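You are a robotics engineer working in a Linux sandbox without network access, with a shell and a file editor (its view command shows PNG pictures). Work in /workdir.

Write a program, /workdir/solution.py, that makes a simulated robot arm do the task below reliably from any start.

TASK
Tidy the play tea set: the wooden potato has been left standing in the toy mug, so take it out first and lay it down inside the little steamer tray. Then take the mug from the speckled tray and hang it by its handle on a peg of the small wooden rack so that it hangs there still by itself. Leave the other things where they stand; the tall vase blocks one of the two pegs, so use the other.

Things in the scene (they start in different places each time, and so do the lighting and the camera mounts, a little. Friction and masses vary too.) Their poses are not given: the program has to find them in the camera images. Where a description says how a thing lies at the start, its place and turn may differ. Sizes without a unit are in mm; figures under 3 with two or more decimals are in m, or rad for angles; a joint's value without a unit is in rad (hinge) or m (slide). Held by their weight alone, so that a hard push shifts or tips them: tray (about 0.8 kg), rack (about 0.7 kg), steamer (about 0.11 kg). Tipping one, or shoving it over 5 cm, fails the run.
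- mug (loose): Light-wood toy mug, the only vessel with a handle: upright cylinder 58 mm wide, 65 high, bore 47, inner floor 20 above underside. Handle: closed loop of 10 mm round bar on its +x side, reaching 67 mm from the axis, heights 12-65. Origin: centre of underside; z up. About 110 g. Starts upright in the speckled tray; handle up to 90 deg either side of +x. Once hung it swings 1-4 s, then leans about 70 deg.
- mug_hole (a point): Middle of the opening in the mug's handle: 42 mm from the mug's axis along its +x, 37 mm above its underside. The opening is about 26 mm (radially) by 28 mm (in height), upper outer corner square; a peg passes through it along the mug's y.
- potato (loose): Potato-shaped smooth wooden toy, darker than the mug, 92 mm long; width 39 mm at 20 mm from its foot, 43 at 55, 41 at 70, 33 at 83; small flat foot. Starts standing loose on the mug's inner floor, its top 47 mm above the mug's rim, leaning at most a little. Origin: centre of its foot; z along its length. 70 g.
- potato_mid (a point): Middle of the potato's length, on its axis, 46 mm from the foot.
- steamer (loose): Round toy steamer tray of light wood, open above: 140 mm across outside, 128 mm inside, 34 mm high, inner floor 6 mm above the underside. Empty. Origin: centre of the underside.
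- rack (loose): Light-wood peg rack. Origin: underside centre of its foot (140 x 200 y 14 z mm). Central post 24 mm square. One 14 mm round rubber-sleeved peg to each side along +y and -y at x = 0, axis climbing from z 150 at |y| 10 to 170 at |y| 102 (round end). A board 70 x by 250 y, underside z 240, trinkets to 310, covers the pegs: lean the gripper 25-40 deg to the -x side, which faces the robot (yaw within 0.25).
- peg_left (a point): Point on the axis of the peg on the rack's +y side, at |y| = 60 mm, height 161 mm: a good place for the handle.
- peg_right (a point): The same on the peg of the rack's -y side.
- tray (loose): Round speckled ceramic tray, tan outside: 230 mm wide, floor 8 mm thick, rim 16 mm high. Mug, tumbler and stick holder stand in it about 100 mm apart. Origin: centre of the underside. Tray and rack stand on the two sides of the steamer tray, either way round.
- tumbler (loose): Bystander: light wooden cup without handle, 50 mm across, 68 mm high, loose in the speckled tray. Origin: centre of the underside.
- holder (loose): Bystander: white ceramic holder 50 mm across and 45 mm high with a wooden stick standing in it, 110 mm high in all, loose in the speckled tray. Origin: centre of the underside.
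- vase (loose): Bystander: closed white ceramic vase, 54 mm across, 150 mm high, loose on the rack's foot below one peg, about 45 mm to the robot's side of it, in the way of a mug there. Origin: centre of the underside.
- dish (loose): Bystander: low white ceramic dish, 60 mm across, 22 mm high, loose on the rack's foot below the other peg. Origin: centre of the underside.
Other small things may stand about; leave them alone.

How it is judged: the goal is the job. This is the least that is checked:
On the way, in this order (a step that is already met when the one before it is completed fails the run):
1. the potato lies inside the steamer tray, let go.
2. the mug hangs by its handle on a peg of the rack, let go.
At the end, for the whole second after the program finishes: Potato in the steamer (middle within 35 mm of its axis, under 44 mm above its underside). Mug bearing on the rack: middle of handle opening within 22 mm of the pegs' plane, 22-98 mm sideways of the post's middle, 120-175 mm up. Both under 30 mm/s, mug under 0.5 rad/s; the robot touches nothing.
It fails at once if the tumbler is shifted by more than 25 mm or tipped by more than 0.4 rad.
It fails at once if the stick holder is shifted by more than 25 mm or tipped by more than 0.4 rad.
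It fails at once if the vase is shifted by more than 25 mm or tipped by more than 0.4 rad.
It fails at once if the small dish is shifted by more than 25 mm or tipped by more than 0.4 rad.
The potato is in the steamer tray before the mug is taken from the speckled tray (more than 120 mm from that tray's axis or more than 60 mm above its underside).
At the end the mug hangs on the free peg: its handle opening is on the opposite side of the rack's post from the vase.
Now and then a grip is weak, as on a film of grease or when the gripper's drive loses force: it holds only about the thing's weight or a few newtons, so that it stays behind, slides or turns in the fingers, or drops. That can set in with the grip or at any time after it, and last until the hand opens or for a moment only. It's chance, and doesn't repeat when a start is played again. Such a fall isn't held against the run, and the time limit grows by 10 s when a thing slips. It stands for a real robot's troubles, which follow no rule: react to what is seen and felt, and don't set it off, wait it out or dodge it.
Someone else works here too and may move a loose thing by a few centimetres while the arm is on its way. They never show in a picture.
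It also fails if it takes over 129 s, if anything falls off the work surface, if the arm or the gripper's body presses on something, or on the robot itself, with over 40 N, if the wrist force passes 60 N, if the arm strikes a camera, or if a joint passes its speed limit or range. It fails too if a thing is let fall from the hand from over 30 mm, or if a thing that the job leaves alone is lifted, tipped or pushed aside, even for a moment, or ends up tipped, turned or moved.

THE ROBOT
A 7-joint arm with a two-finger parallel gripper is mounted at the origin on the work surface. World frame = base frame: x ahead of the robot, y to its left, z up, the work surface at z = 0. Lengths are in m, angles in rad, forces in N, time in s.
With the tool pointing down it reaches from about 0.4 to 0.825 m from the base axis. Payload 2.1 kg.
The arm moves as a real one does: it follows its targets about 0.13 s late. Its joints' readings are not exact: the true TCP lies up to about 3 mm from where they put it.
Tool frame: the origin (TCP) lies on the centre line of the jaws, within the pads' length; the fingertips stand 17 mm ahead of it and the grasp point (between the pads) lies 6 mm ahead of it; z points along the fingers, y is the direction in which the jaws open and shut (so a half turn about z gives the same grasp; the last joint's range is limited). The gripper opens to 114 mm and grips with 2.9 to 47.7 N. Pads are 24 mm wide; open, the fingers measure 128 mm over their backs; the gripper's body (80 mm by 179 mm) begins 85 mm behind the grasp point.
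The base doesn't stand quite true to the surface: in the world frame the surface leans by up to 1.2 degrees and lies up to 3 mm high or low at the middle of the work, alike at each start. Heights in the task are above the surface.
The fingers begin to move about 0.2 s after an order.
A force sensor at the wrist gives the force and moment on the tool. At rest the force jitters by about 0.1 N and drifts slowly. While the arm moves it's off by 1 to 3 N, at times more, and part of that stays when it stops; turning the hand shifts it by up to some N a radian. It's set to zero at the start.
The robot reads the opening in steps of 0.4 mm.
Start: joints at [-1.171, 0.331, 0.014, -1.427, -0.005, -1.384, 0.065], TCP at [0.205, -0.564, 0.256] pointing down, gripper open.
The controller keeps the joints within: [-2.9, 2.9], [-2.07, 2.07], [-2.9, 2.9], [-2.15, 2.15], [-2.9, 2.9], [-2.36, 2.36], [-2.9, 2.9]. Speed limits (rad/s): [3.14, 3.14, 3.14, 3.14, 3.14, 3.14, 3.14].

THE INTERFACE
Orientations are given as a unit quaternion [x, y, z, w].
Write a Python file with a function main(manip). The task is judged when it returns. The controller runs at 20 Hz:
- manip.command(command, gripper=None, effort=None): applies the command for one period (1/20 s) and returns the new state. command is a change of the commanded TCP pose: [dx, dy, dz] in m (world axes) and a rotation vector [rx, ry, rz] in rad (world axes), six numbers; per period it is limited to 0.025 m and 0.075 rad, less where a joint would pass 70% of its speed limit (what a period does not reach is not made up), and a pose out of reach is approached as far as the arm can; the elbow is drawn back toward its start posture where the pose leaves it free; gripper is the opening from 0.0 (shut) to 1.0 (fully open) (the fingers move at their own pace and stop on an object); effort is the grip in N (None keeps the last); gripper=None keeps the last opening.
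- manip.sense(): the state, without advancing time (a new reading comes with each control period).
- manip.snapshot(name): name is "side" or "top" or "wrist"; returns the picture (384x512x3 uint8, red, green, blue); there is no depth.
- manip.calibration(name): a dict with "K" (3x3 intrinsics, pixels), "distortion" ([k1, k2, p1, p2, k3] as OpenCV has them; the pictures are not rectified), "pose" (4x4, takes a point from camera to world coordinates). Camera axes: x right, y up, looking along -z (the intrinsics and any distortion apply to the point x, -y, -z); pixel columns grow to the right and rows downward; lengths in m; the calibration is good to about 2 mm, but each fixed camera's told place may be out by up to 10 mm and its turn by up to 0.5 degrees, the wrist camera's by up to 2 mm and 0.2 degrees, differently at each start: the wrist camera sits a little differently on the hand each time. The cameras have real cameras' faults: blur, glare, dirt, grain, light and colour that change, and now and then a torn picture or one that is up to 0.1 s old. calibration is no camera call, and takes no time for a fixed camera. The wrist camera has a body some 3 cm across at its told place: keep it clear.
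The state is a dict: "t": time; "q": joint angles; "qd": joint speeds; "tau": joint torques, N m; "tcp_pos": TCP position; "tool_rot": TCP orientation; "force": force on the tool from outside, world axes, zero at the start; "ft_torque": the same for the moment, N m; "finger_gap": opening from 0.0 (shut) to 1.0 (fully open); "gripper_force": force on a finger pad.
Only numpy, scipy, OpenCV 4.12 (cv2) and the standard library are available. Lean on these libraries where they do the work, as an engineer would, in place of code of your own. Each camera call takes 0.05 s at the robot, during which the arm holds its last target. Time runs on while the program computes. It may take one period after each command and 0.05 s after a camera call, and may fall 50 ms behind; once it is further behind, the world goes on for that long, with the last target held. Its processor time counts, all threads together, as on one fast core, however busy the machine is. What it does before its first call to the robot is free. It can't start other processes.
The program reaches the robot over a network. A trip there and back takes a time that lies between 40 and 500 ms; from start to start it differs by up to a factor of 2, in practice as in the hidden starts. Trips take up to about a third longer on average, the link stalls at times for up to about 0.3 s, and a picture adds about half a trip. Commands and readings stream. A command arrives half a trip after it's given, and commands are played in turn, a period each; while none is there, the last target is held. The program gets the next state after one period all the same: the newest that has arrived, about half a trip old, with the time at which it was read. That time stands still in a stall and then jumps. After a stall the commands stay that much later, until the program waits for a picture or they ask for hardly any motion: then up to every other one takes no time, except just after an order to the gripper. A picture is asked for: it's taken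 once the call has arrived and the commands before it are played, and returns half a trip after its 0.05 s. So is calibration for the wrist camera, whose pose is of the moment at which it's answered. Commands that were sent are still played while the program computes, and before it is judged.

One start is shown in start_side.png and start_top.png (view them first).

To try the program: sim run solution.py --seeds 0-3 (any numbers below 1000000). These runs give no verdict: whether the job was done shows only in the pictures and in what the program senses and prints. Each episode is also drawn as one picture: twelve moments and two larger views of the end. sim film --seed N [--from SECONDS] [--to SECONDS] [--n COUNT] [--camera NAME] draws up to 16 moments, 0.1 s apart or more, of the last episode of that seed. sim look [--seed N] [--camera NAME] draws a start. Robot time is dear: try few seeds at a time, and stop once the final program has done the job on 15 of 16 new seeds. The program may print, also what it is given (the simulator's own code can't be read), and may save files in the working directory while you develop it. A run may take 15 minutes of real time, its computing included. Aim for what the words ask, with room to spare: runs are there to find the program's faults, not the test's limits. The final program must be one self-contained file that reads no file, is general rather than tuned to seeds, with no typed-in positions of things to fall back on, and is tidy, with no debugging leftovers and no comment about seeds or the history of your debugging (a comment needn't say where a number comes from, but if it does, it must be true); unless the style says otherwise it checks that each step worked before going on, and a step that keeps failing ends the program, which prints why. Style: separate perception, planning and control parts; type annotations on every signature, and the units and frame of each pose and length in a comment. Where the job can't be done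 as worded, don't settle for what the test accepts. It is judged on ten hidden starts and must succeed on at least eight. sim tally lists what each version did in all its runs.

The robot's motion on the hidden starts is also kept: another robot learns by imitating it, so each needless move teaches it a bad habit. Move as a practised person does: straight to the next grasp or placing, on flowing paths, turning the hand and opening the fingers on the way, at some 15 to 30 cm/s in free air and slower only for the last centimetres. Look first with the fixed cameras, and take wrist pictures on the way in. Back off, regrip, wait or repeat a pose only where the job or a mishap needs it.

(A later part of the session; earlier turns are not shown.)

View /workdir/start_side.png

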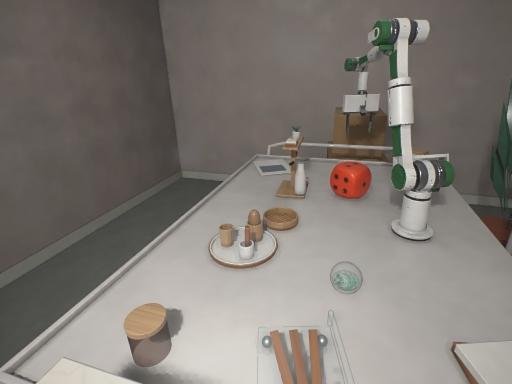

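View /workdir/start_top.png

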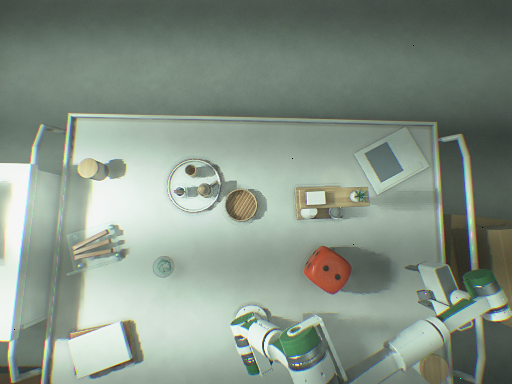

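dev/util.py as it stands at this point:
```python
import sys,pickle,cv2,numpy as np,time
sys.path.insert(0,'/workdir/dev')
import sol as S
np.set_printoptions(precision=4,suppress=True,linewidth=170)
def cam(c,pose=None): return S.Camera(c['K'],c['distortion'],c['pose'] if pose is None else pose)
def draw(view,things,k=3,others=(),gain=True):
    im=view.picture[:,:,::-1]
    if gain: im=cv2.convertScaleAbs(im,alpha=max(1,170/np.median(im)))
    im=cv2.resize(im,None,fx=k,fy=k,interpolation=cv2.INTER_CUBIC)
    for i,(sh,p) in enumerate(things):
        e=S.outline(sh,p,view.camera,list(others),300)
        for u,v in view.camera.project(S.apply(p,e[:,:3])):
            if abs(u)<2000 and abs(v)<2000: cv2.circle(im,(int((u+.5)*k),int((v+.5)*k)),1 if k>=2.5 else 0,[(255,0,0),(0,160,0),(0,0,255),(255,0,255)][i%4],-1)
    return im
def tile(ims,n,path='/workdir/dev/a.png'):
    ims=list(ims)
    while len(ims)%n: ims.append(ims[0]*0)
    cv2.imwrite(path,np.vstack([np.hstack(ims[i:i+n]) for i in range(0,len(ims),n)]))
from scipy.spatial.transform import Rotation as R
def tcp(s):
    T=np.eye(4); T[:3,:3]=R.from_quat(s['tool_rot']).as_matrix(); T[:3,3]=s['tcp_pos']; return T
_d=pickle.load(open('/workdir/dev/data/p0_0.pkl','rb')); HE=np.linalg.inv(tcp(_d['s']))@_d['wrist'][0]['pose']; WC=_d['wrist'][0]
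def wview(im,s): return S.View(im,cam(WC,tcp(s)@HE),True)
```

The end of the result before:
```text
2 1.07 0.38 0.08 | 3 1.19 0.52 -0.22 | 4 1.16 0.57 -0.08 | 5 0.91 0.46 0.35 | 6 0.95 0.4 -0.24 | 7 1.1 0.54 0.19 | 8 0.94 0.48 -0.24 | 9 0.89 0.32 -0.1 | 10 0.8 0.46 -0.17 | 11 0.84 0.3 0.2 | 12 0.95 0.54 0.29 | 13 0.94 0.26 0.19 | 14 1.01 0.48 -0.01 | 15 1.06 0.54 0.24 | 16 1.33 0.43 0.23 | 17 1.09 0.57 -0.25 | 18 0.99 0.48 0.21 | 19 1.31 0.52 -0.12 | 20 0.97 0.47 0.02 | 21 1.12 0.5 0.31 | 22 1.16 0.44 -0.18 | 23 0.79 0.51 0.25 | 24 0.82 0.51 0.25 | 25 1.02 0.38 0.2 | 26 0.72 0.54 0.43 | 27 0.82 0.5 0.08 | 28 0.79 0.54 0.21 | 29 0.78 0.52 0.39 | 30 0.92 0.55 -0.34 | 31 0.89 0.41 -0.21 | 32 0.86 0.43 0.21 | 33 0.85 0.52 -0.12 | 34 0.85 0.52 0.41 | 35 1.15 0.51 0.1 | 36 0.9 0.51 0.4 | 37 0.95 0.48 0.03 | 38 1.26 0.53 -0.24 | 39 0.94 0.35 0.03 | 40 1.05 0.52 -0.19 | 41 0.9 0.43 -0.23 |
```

View /workdir/dev/a.png

```bash
cd /workdir; cat > dev/t_plan.py <<'E'
from util import *
L=pickle.load(open('dev/data/scenes.pkl','rb')); start=tcp(_d['s']) if False else tcp(pickle.load(open('dev/data/p0_0.pkl','rb'))['s'])
def T(s,legs): return len(S.trajectory(s,legs))*.05
for i,d in enumerate(L):
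  for side in (d['free_side'],):
    sc=S.Scene(**d); sc.free_side=side; o=[]; t=time.process_time()
    try:
        g=S.plan_potato_grasp(sc,start); so=S.raised(g,0,.085); r=S.Room(sc.things(),.075).route(start,so); o+=[f'gy{S.row_of(g)[3]:.1f} n{len(r)} {T(start,r):.1f}s']
        held=S.as_gripped(g,sc.potato,True); li=S.raised(g,.085); lay=S.plan_lay(sc,li,held); r=S.Room(sc.things('potato'),.043,(S.POTATO,held)).route(li,S.raised(lay,.055))
        o+=[f'ly{S.row_of(lay)[3]:.1f}/{np.degrees(S.row_of(lay)[5]):.0f} n{len(r)} {T(li,r):.1f}s']; sc.potato=lay@held
        g,op=S.plan_mug_grasp(sc); cl=S.raised(lay,.04,.02); r=S.Room(sc.things(),op).route(cl,S.raised(g,0,.085)); o+=[f'mug{np.degrees(S.row_of(g)[5]):.0f} {op} n{len(r)} {T(cl,r):.1f}s']
        held=S.as_gripped(g,sc.mug,False); h=S.plan_hanging(sc,held); o+=[f'hang{np.degrees(S.row_of(h.entry)[4:]).round()} drop{1000*(h.through-h.seated)[2,3]:.0f}']
        v=S.plan_rack_view(sc,held,h.entry,lambda hh:cam(WC,hh@HE)); o+=[f'view{(sc.rack[:3,:3].T@(v-h.entry)[:3,3]*100).round()}{np.degrees(S.row_of(v)[4:]).round()}']
        li=S.raised(g,.09); r=S.Room(sc.things('mug'),.058,(S.MUG,held)).route(li,v); o+=[f'n{len(r)} {T(li,r):.1f}s']
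    except S.JobFailed as e: o+=['FAIL '+str(e)]
    print(i+2,sc.rack[:2,3].round(2),round(S.heading(sc.rack),2),side,*o,f'cpu{time.process_time()-t:.1f}')
E
python3 dev/t_plan.py
```

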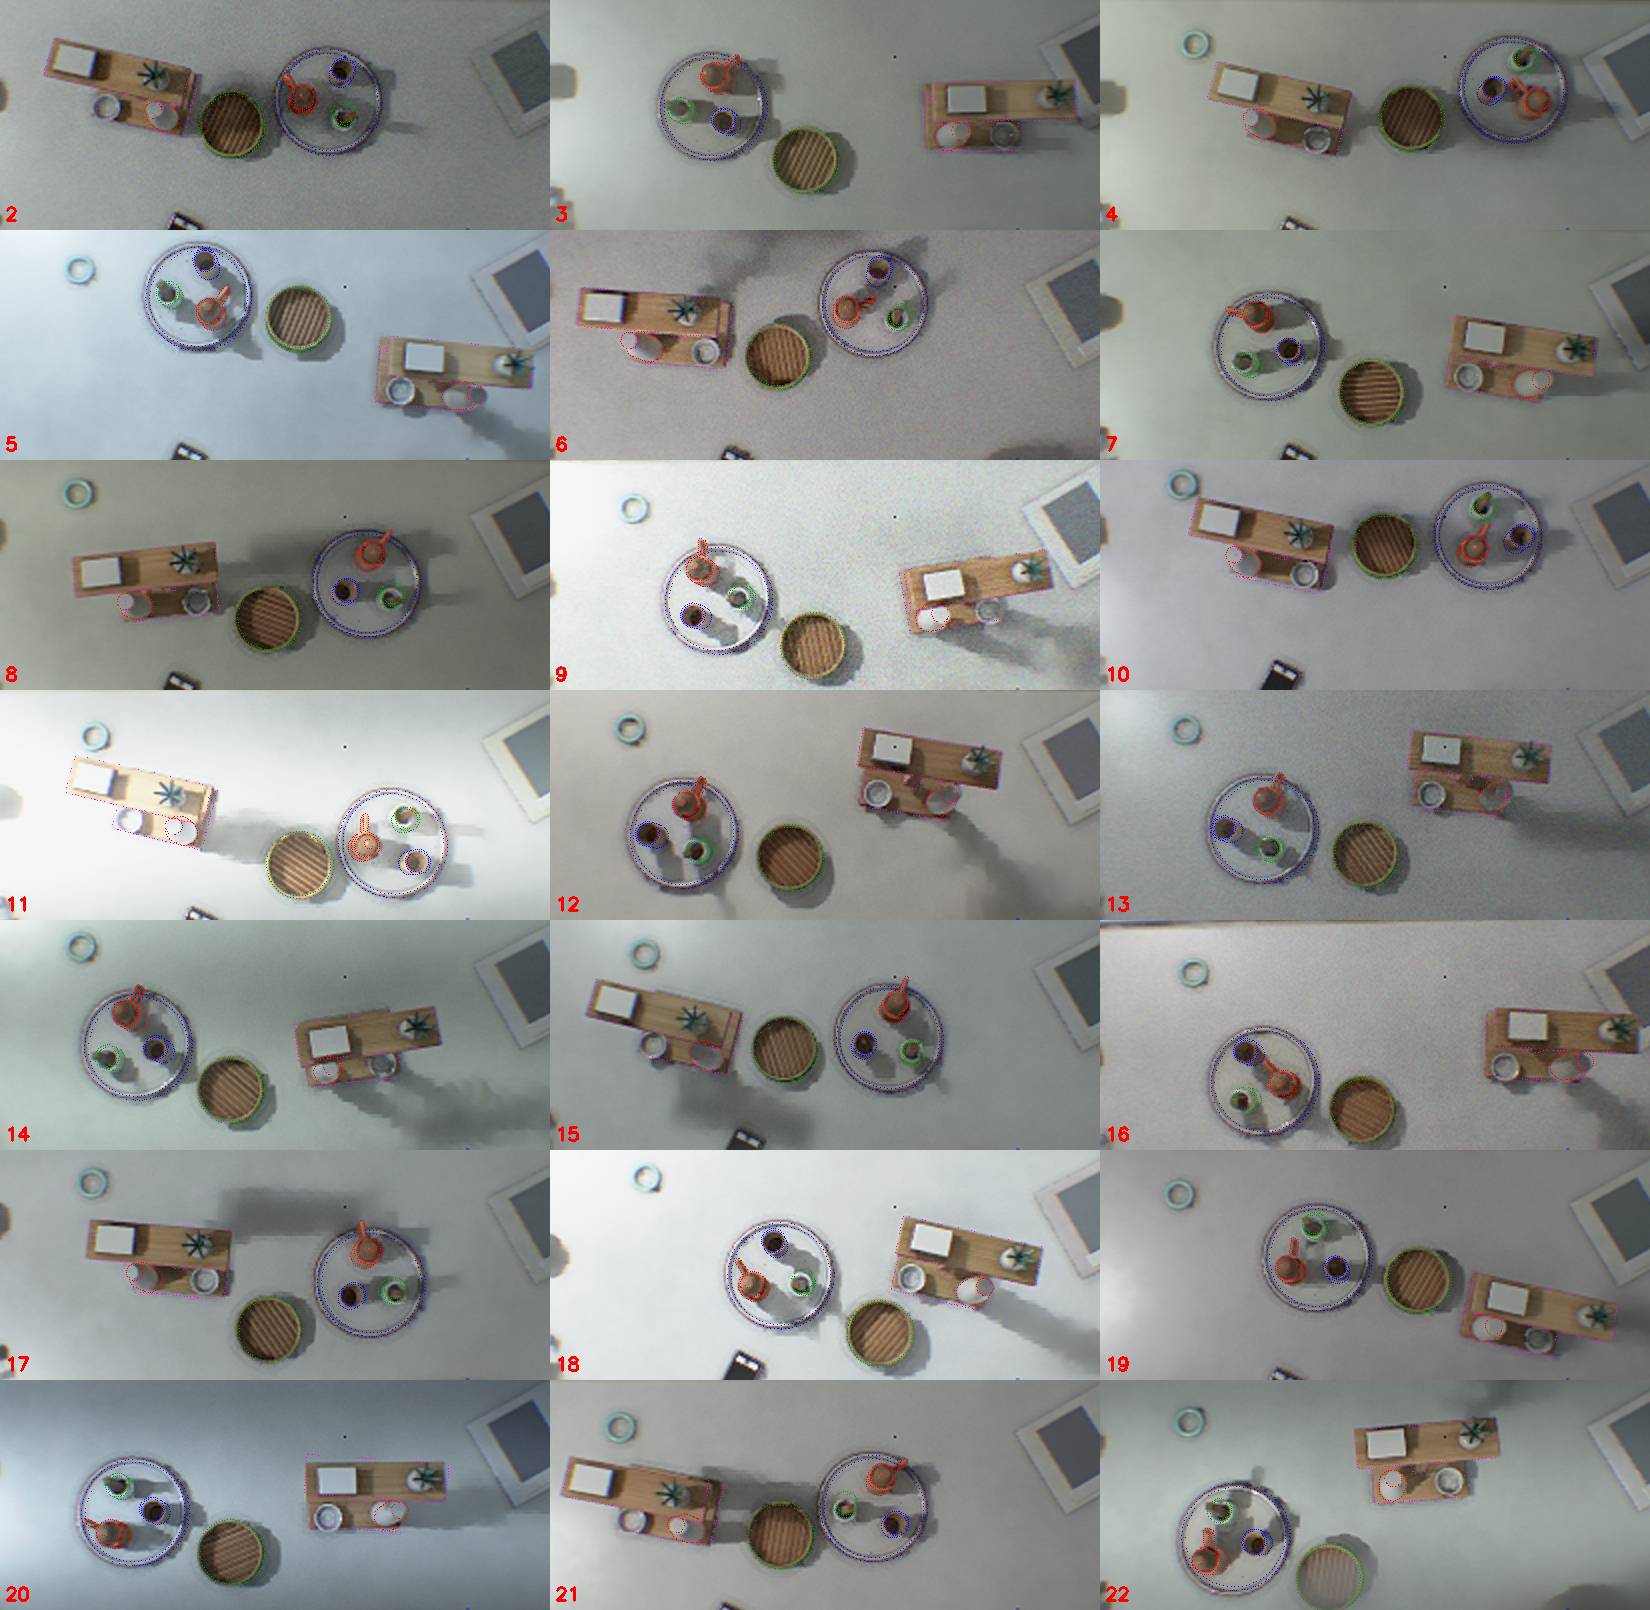

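```text
2 [0.63 0.29] -0.25 1 gy1.5 n1 3.2s ly-1.2/35 n3 3.5s mug0 0.084 n1 2.2s hang[  0. -40.] drop6 view[-5.  0.  0.][  0. -40.] n3 2.8s cpu0.5
3 [ 0.56 -0.31] -0.0 -1 gy0.7 n3 3.7s ly0.7/35 n3 1.9s mug0 0.084 n3 2.1s hang[  0. -40.] drop6 view[-4. -3. -0.][  0. -40.] n3 3.6s cpu0.4
4 [0.58 0.17] -0.25 -1 gy-0.1 n1 2.1s ly-0.1/35 n3 2.0s mug0 0.084 n3 1.5s hang[-22. -28.] drop7 FAIL no pose in reach shows the free peg cpu0.3
5 [ 0.51 -0.31] -0.12 1 gy0.6 n3 3.7s ly0.6/35 n3 1.9s mug0 0.084 n1 1.7s hang[ 22. -32.] drop7 FAIL no pose in reach shows the free peg cpu0.3
6 [0.61 0.32] -0.1 -1 gy-0.9 n3 3.1s ly-0.9/35 n1 1.8s mug0 0.084 n1 1.1s hang[-22. -40.] drop6 view[-5. -0.  0.][-22. -34.] n3 2.0s cpu0.3
7 [ 0.54 -0.25] -0.17 1 gy1.0 n3 3.7s ly1.0/35 n3 1.8s mug0 0.084 n3 1.4s hang[ 12. -28.] drop7 FAIL no pose in reach shows the free peg cpu0.5
8 [0.56 0.23] 0.09 -1 gy-1.9 n1 2.7s ly-1.4/35 n3 1.9s mug0 0.084 n3 1.3s hang[  0. -25.] drop7 FAIL no pose in reach shows the free peg cpu0.4
9 [ 0.53 -0.26] 0.14 -1 gy-0.4 n3 4.0s ly-0.3/35 n3 2.1s mug0 0.084 n3 1.6s hang[  0. -40.] drop6 view[-3. -3. -0.][  0. -40.] FAIL no free path for the arm cpu0.5
10 [0.63 0.21] -0.23 -1 gy0.1 n1 2.4s ly0.1/35 n3 2.0s mug0 0.084 n1 1.2s hang[-22. -36.] drop6 view[-5.  0.  0.][-22. -30.] n3 1.7s cpu0.2
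11 [0.58 0.25] -0.26 1 gy0.6 n1 2.4s ly0.1/35 n3 2.1s mug0 0.084 n1 1.1s hang[  0. -40.] drop6 view[-5.  0. -0.][  0. -40.] n3 3.2s cpu0.4
12 [ 0.62 -0.18] -0.2 1 gy1.7 n3 3.7s ly0.6/35 n3 2.1s mug0 0.084 n3 1.7s hang[ 22. -36.] drop6 view[-9. -0.  6.][ 22. -30.] n1 1.7s cpu0.4
13 [ 0.63 -0.18] -0.13 1 gy1.4 n3 3.5s ly0.7/35 n1 1.9s mug0 0.084 n3 1.6s hang[ 12. -36.] drop7 view[-5. -0.  0.][ 12. -30.] n1 1.5s cpu0.3
14 [ 0.54 -0.16] 0.09 -1 gy0.9 n3 4.2s ly0.9/35 n3 1.9s mug0 0.084 n3 1.8s hang[  0. -32.] drop7 view[-5.  0.  0.][  0. -32.] n3 3.4s cpu0.5
15 [0.59 0.3 ] -0.26 1 gy-1.0 n3 2.8s ly-1.2/35 n3 1.8s mug0 0.084 n3 1.4s hang[  0. -40.] drop6 view[-5.  0. -0.][  0. -40.] n3 3.0s cpu0.5
16 [ 0.55 -0.33] -0.07 1 gy1.4 n3 3.2s ly1.1/35 n3 1.8s mug0 0.072 n1 1.2s hang[ 22. -40.] drop6 view[-9.  0.  6.][ 22. -34.] n1 1.9s cpu0.4
17 [0.59 0.21] -0.11 -1 gy-1.9 n3 2.8s ly-1.4/35 n1 1.9s mug0 0.084 n3 2.0s hang[  0. -25.] drop7 FAIL no pose in reach shows the free peg cpu0.5
18 [ 0.57 -0.25] -0.25 1 gy-0.9 n3 3.6s ly-1.6/20 n3 1.8s mug0 0.084 n3 2.6s hang[ 12. -32.] drop7 FAIL no pose in reach shows the free peg cpu0.6
19 [ 0.46 -0.28] -0.24 -1 gy1.1 n3 3.7s ly1.2/35 n3 1.8s mug0 0.084 n3 1.9s hang[  0. -28.] drop7 view[-5. -3. -0.][  0. -28.] n3 3.5s cpu0.5
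20 [ 0.57 -0.17] -0.09 1 gy1.2 n3 4.0s ly1.2/35 n1 1.8s mug0 0.084 n1 1.2s hang[ 12. -28.] drop7 FAIL no pose in reach shows the free peg cpu0.4
21 [0.56 0.34] -0.21 1 gy0.8 n1 2.5s ly-1.0/25 n3 2.8s mug0 0.084 n3 1.4s hang[  0. -40.] drop6 view[-5.  0.  0.][  0. -40.] FAIL no free path for the arm cpu0.8
22 [ 0.64 -0.09] 0.06 -1 gy1.5 n3 3.9s ly1.5/35 n3 1.8s mug0 0.084 n1 1.9s hang[  0. -40.] drop6 view[-3. -3. -0.][  0. -40.] n3 3.0s cpu0.3
23 [0.59 0.29] -0.24 1 gy1.0 n1 2.7s ly-0.9/35 n3 3.0s mug0 0.084 n1 1.4s hang[  0. -40.] drop6 view[-5. -0.  0.][  0. -40.] n3 3.0s cpu0.5
24 [ 0.56 -0.29] -0.04 1 gy1.2 n3 3.0s ly1.2/30 n3 1.7s mug0 0.084 n1 3.0s hang[ 12. -36.] drop7 view[-9. -0.  6.][ 22. -30.] n3 2.3s cpu0.4
25 [0.58 0.29] -0.05 1 gy0.3 n1 2.2s ly-0.5/35 n3 2.3s mug0 0.084 n3 1.5s hang[  0. -40.] drop6 view[-5.  0. -0.][  0. -40.] n3 3.4s cpu0.4
26 [0.66 0.14] 0.07 1 gy-1.4 n3 2.5s ly-1.1/35 n1 1.8s mug0 0.084 n1 1.4s hang[  0. -36.] drop6 view[-5.  0.  0.][  0. -36.] n3 2.4s cpu0.3
27 [ 0.51 -0.31] -0.12 1 gy-0.1 n3 4.3s ly-0.1/35 n3 2.0s mug0 0.084 n3 1.6s hang[ 22. -32.] drop7 FAIL no pose in reach shows the free peg cpu0.5
28 [0.52 0.31] -0.27 1 gy-2.2 n1 2.8s ly-0.6/35 n1 2.5s mug0 0.084 n3 1.2s hang[  0. -40.] drop6 view[-5.  0.  0.][  0. -40.] FAIL no free path for the arm cpu0.4
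29 [0.67 0.13] -0.1 1 gy0.2 n1 2.1s ly-0.7/35 n3 2.4s mug0 0.084 n1 1.9s hang[  0. -40.] drop6 view[-5. -0.  0.][  0. -40.] n3 3.2s cpu0.5
30 [0.52 0.33] 0.05 -1 gy0.2 n1 2.1s ly0.2/35 n3 1.9s mug0 0.084 n3 1.5s hang[-12. -25.] drop7 FAIL no pose in reach shows the free peg cpu0.5
31 [ 0.6  -0.22] -0.05 -1 gy1.1 n3 3.2s ly1.1/35 n1 1.8s mug0 0.084 n1 2.4s hang[  0. -40.] drop6 view[-3. -3. -0.][  0. -40.] n3 2.8s cpu0.4
32 [ 0.55 -0.22] -0.1 1 gy1.0 n3 3.7s ly1.0/35 n3 1.8s mug0 0.084 n3 1.6s hang[ 12. -28.] drop7 FAIL no pose in reach shows the free peg cpu0.4
33 [ 0.54 -0.31] -0.17 -1 gy0.5 n3 3.4s ly0.3/35 n1 1.9s mug0 0.084 n1 1.2s hang[  0. -40.] drop6 view[-3. -3. -0.][  0. -40.] n3 3.0s cpu0.4
34 [0.6  0.33] 0.03 1 gy0.7 n3 2.6s ly-0.4/35 n3 2.5s mug0 0.084 n1 2.1s hang[  0. -40.] drop5 view[-5. -0. -0.][  0. -40.] n3 2.8s cpu0.4
35 [ 0.58 -0.32] 0.22 1 gy0.7 n3 3.6s ly0.3/35 n3 2.0s mug0 0.084 n3 1.6s hang[ 12. -40.] drop6 view[-5.  0.  0.][ 12. -40.] n3 2.5s cpu0.4
36 [0.66 0.27] -0.09 1 gy1.2 n1 2.9s ly1.6/25 n3 1.7s mug0 0.084 n3 2.4s hang[  0. -40.] drop6 view[-5. -0. -0.][  0. -40.] n3 3.1s cpu0.8
37 [ 0.45 -0.26] 0.1 1 gy0.8 n3 4.2s ly0.8/35 n1 1.9s mug0 0.084 n3 2.1s FAIL the free peg is out of the arm's reach cpu0.4
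38 [0.68 0.09] 0.03 -1 gy0.8 n1 2.6s ly1.4/25 n3 2.1s mug0 0.084 n3 2.1s hang[  0. -32.] drop7 view[-5. -0. -0.][  0. -32.] n3 1.2s cpu0.6
39 [ 0.53 -0.14] -0.11 1 gy1.1 n3 4.6s ly1.1/35 n3 1.9s mug0 0.084 n3 1.7s FAIL the free peg is out of the arm's reach cpu0.3
40 [ 0.49 -0.3 ] -0.21 -1 gy-0.5 n3 4.0s ly0.0/35 n3 2.1s mug0 0.084 n3 1.6s hang[  0. -32.] drop7 view[-5.  0.  0.][  0. -32.] n3 3.1s cpu0.4
41 [0.55 0.33] 0.15 -1 gy-1.0 n3 2.8s ly-1.0/35 n1 1.8s mug0 0.084 n3 2.5s hang[  0. -28.] drop7 FAIL no pose in reach shows the free peg cpu0.5
```

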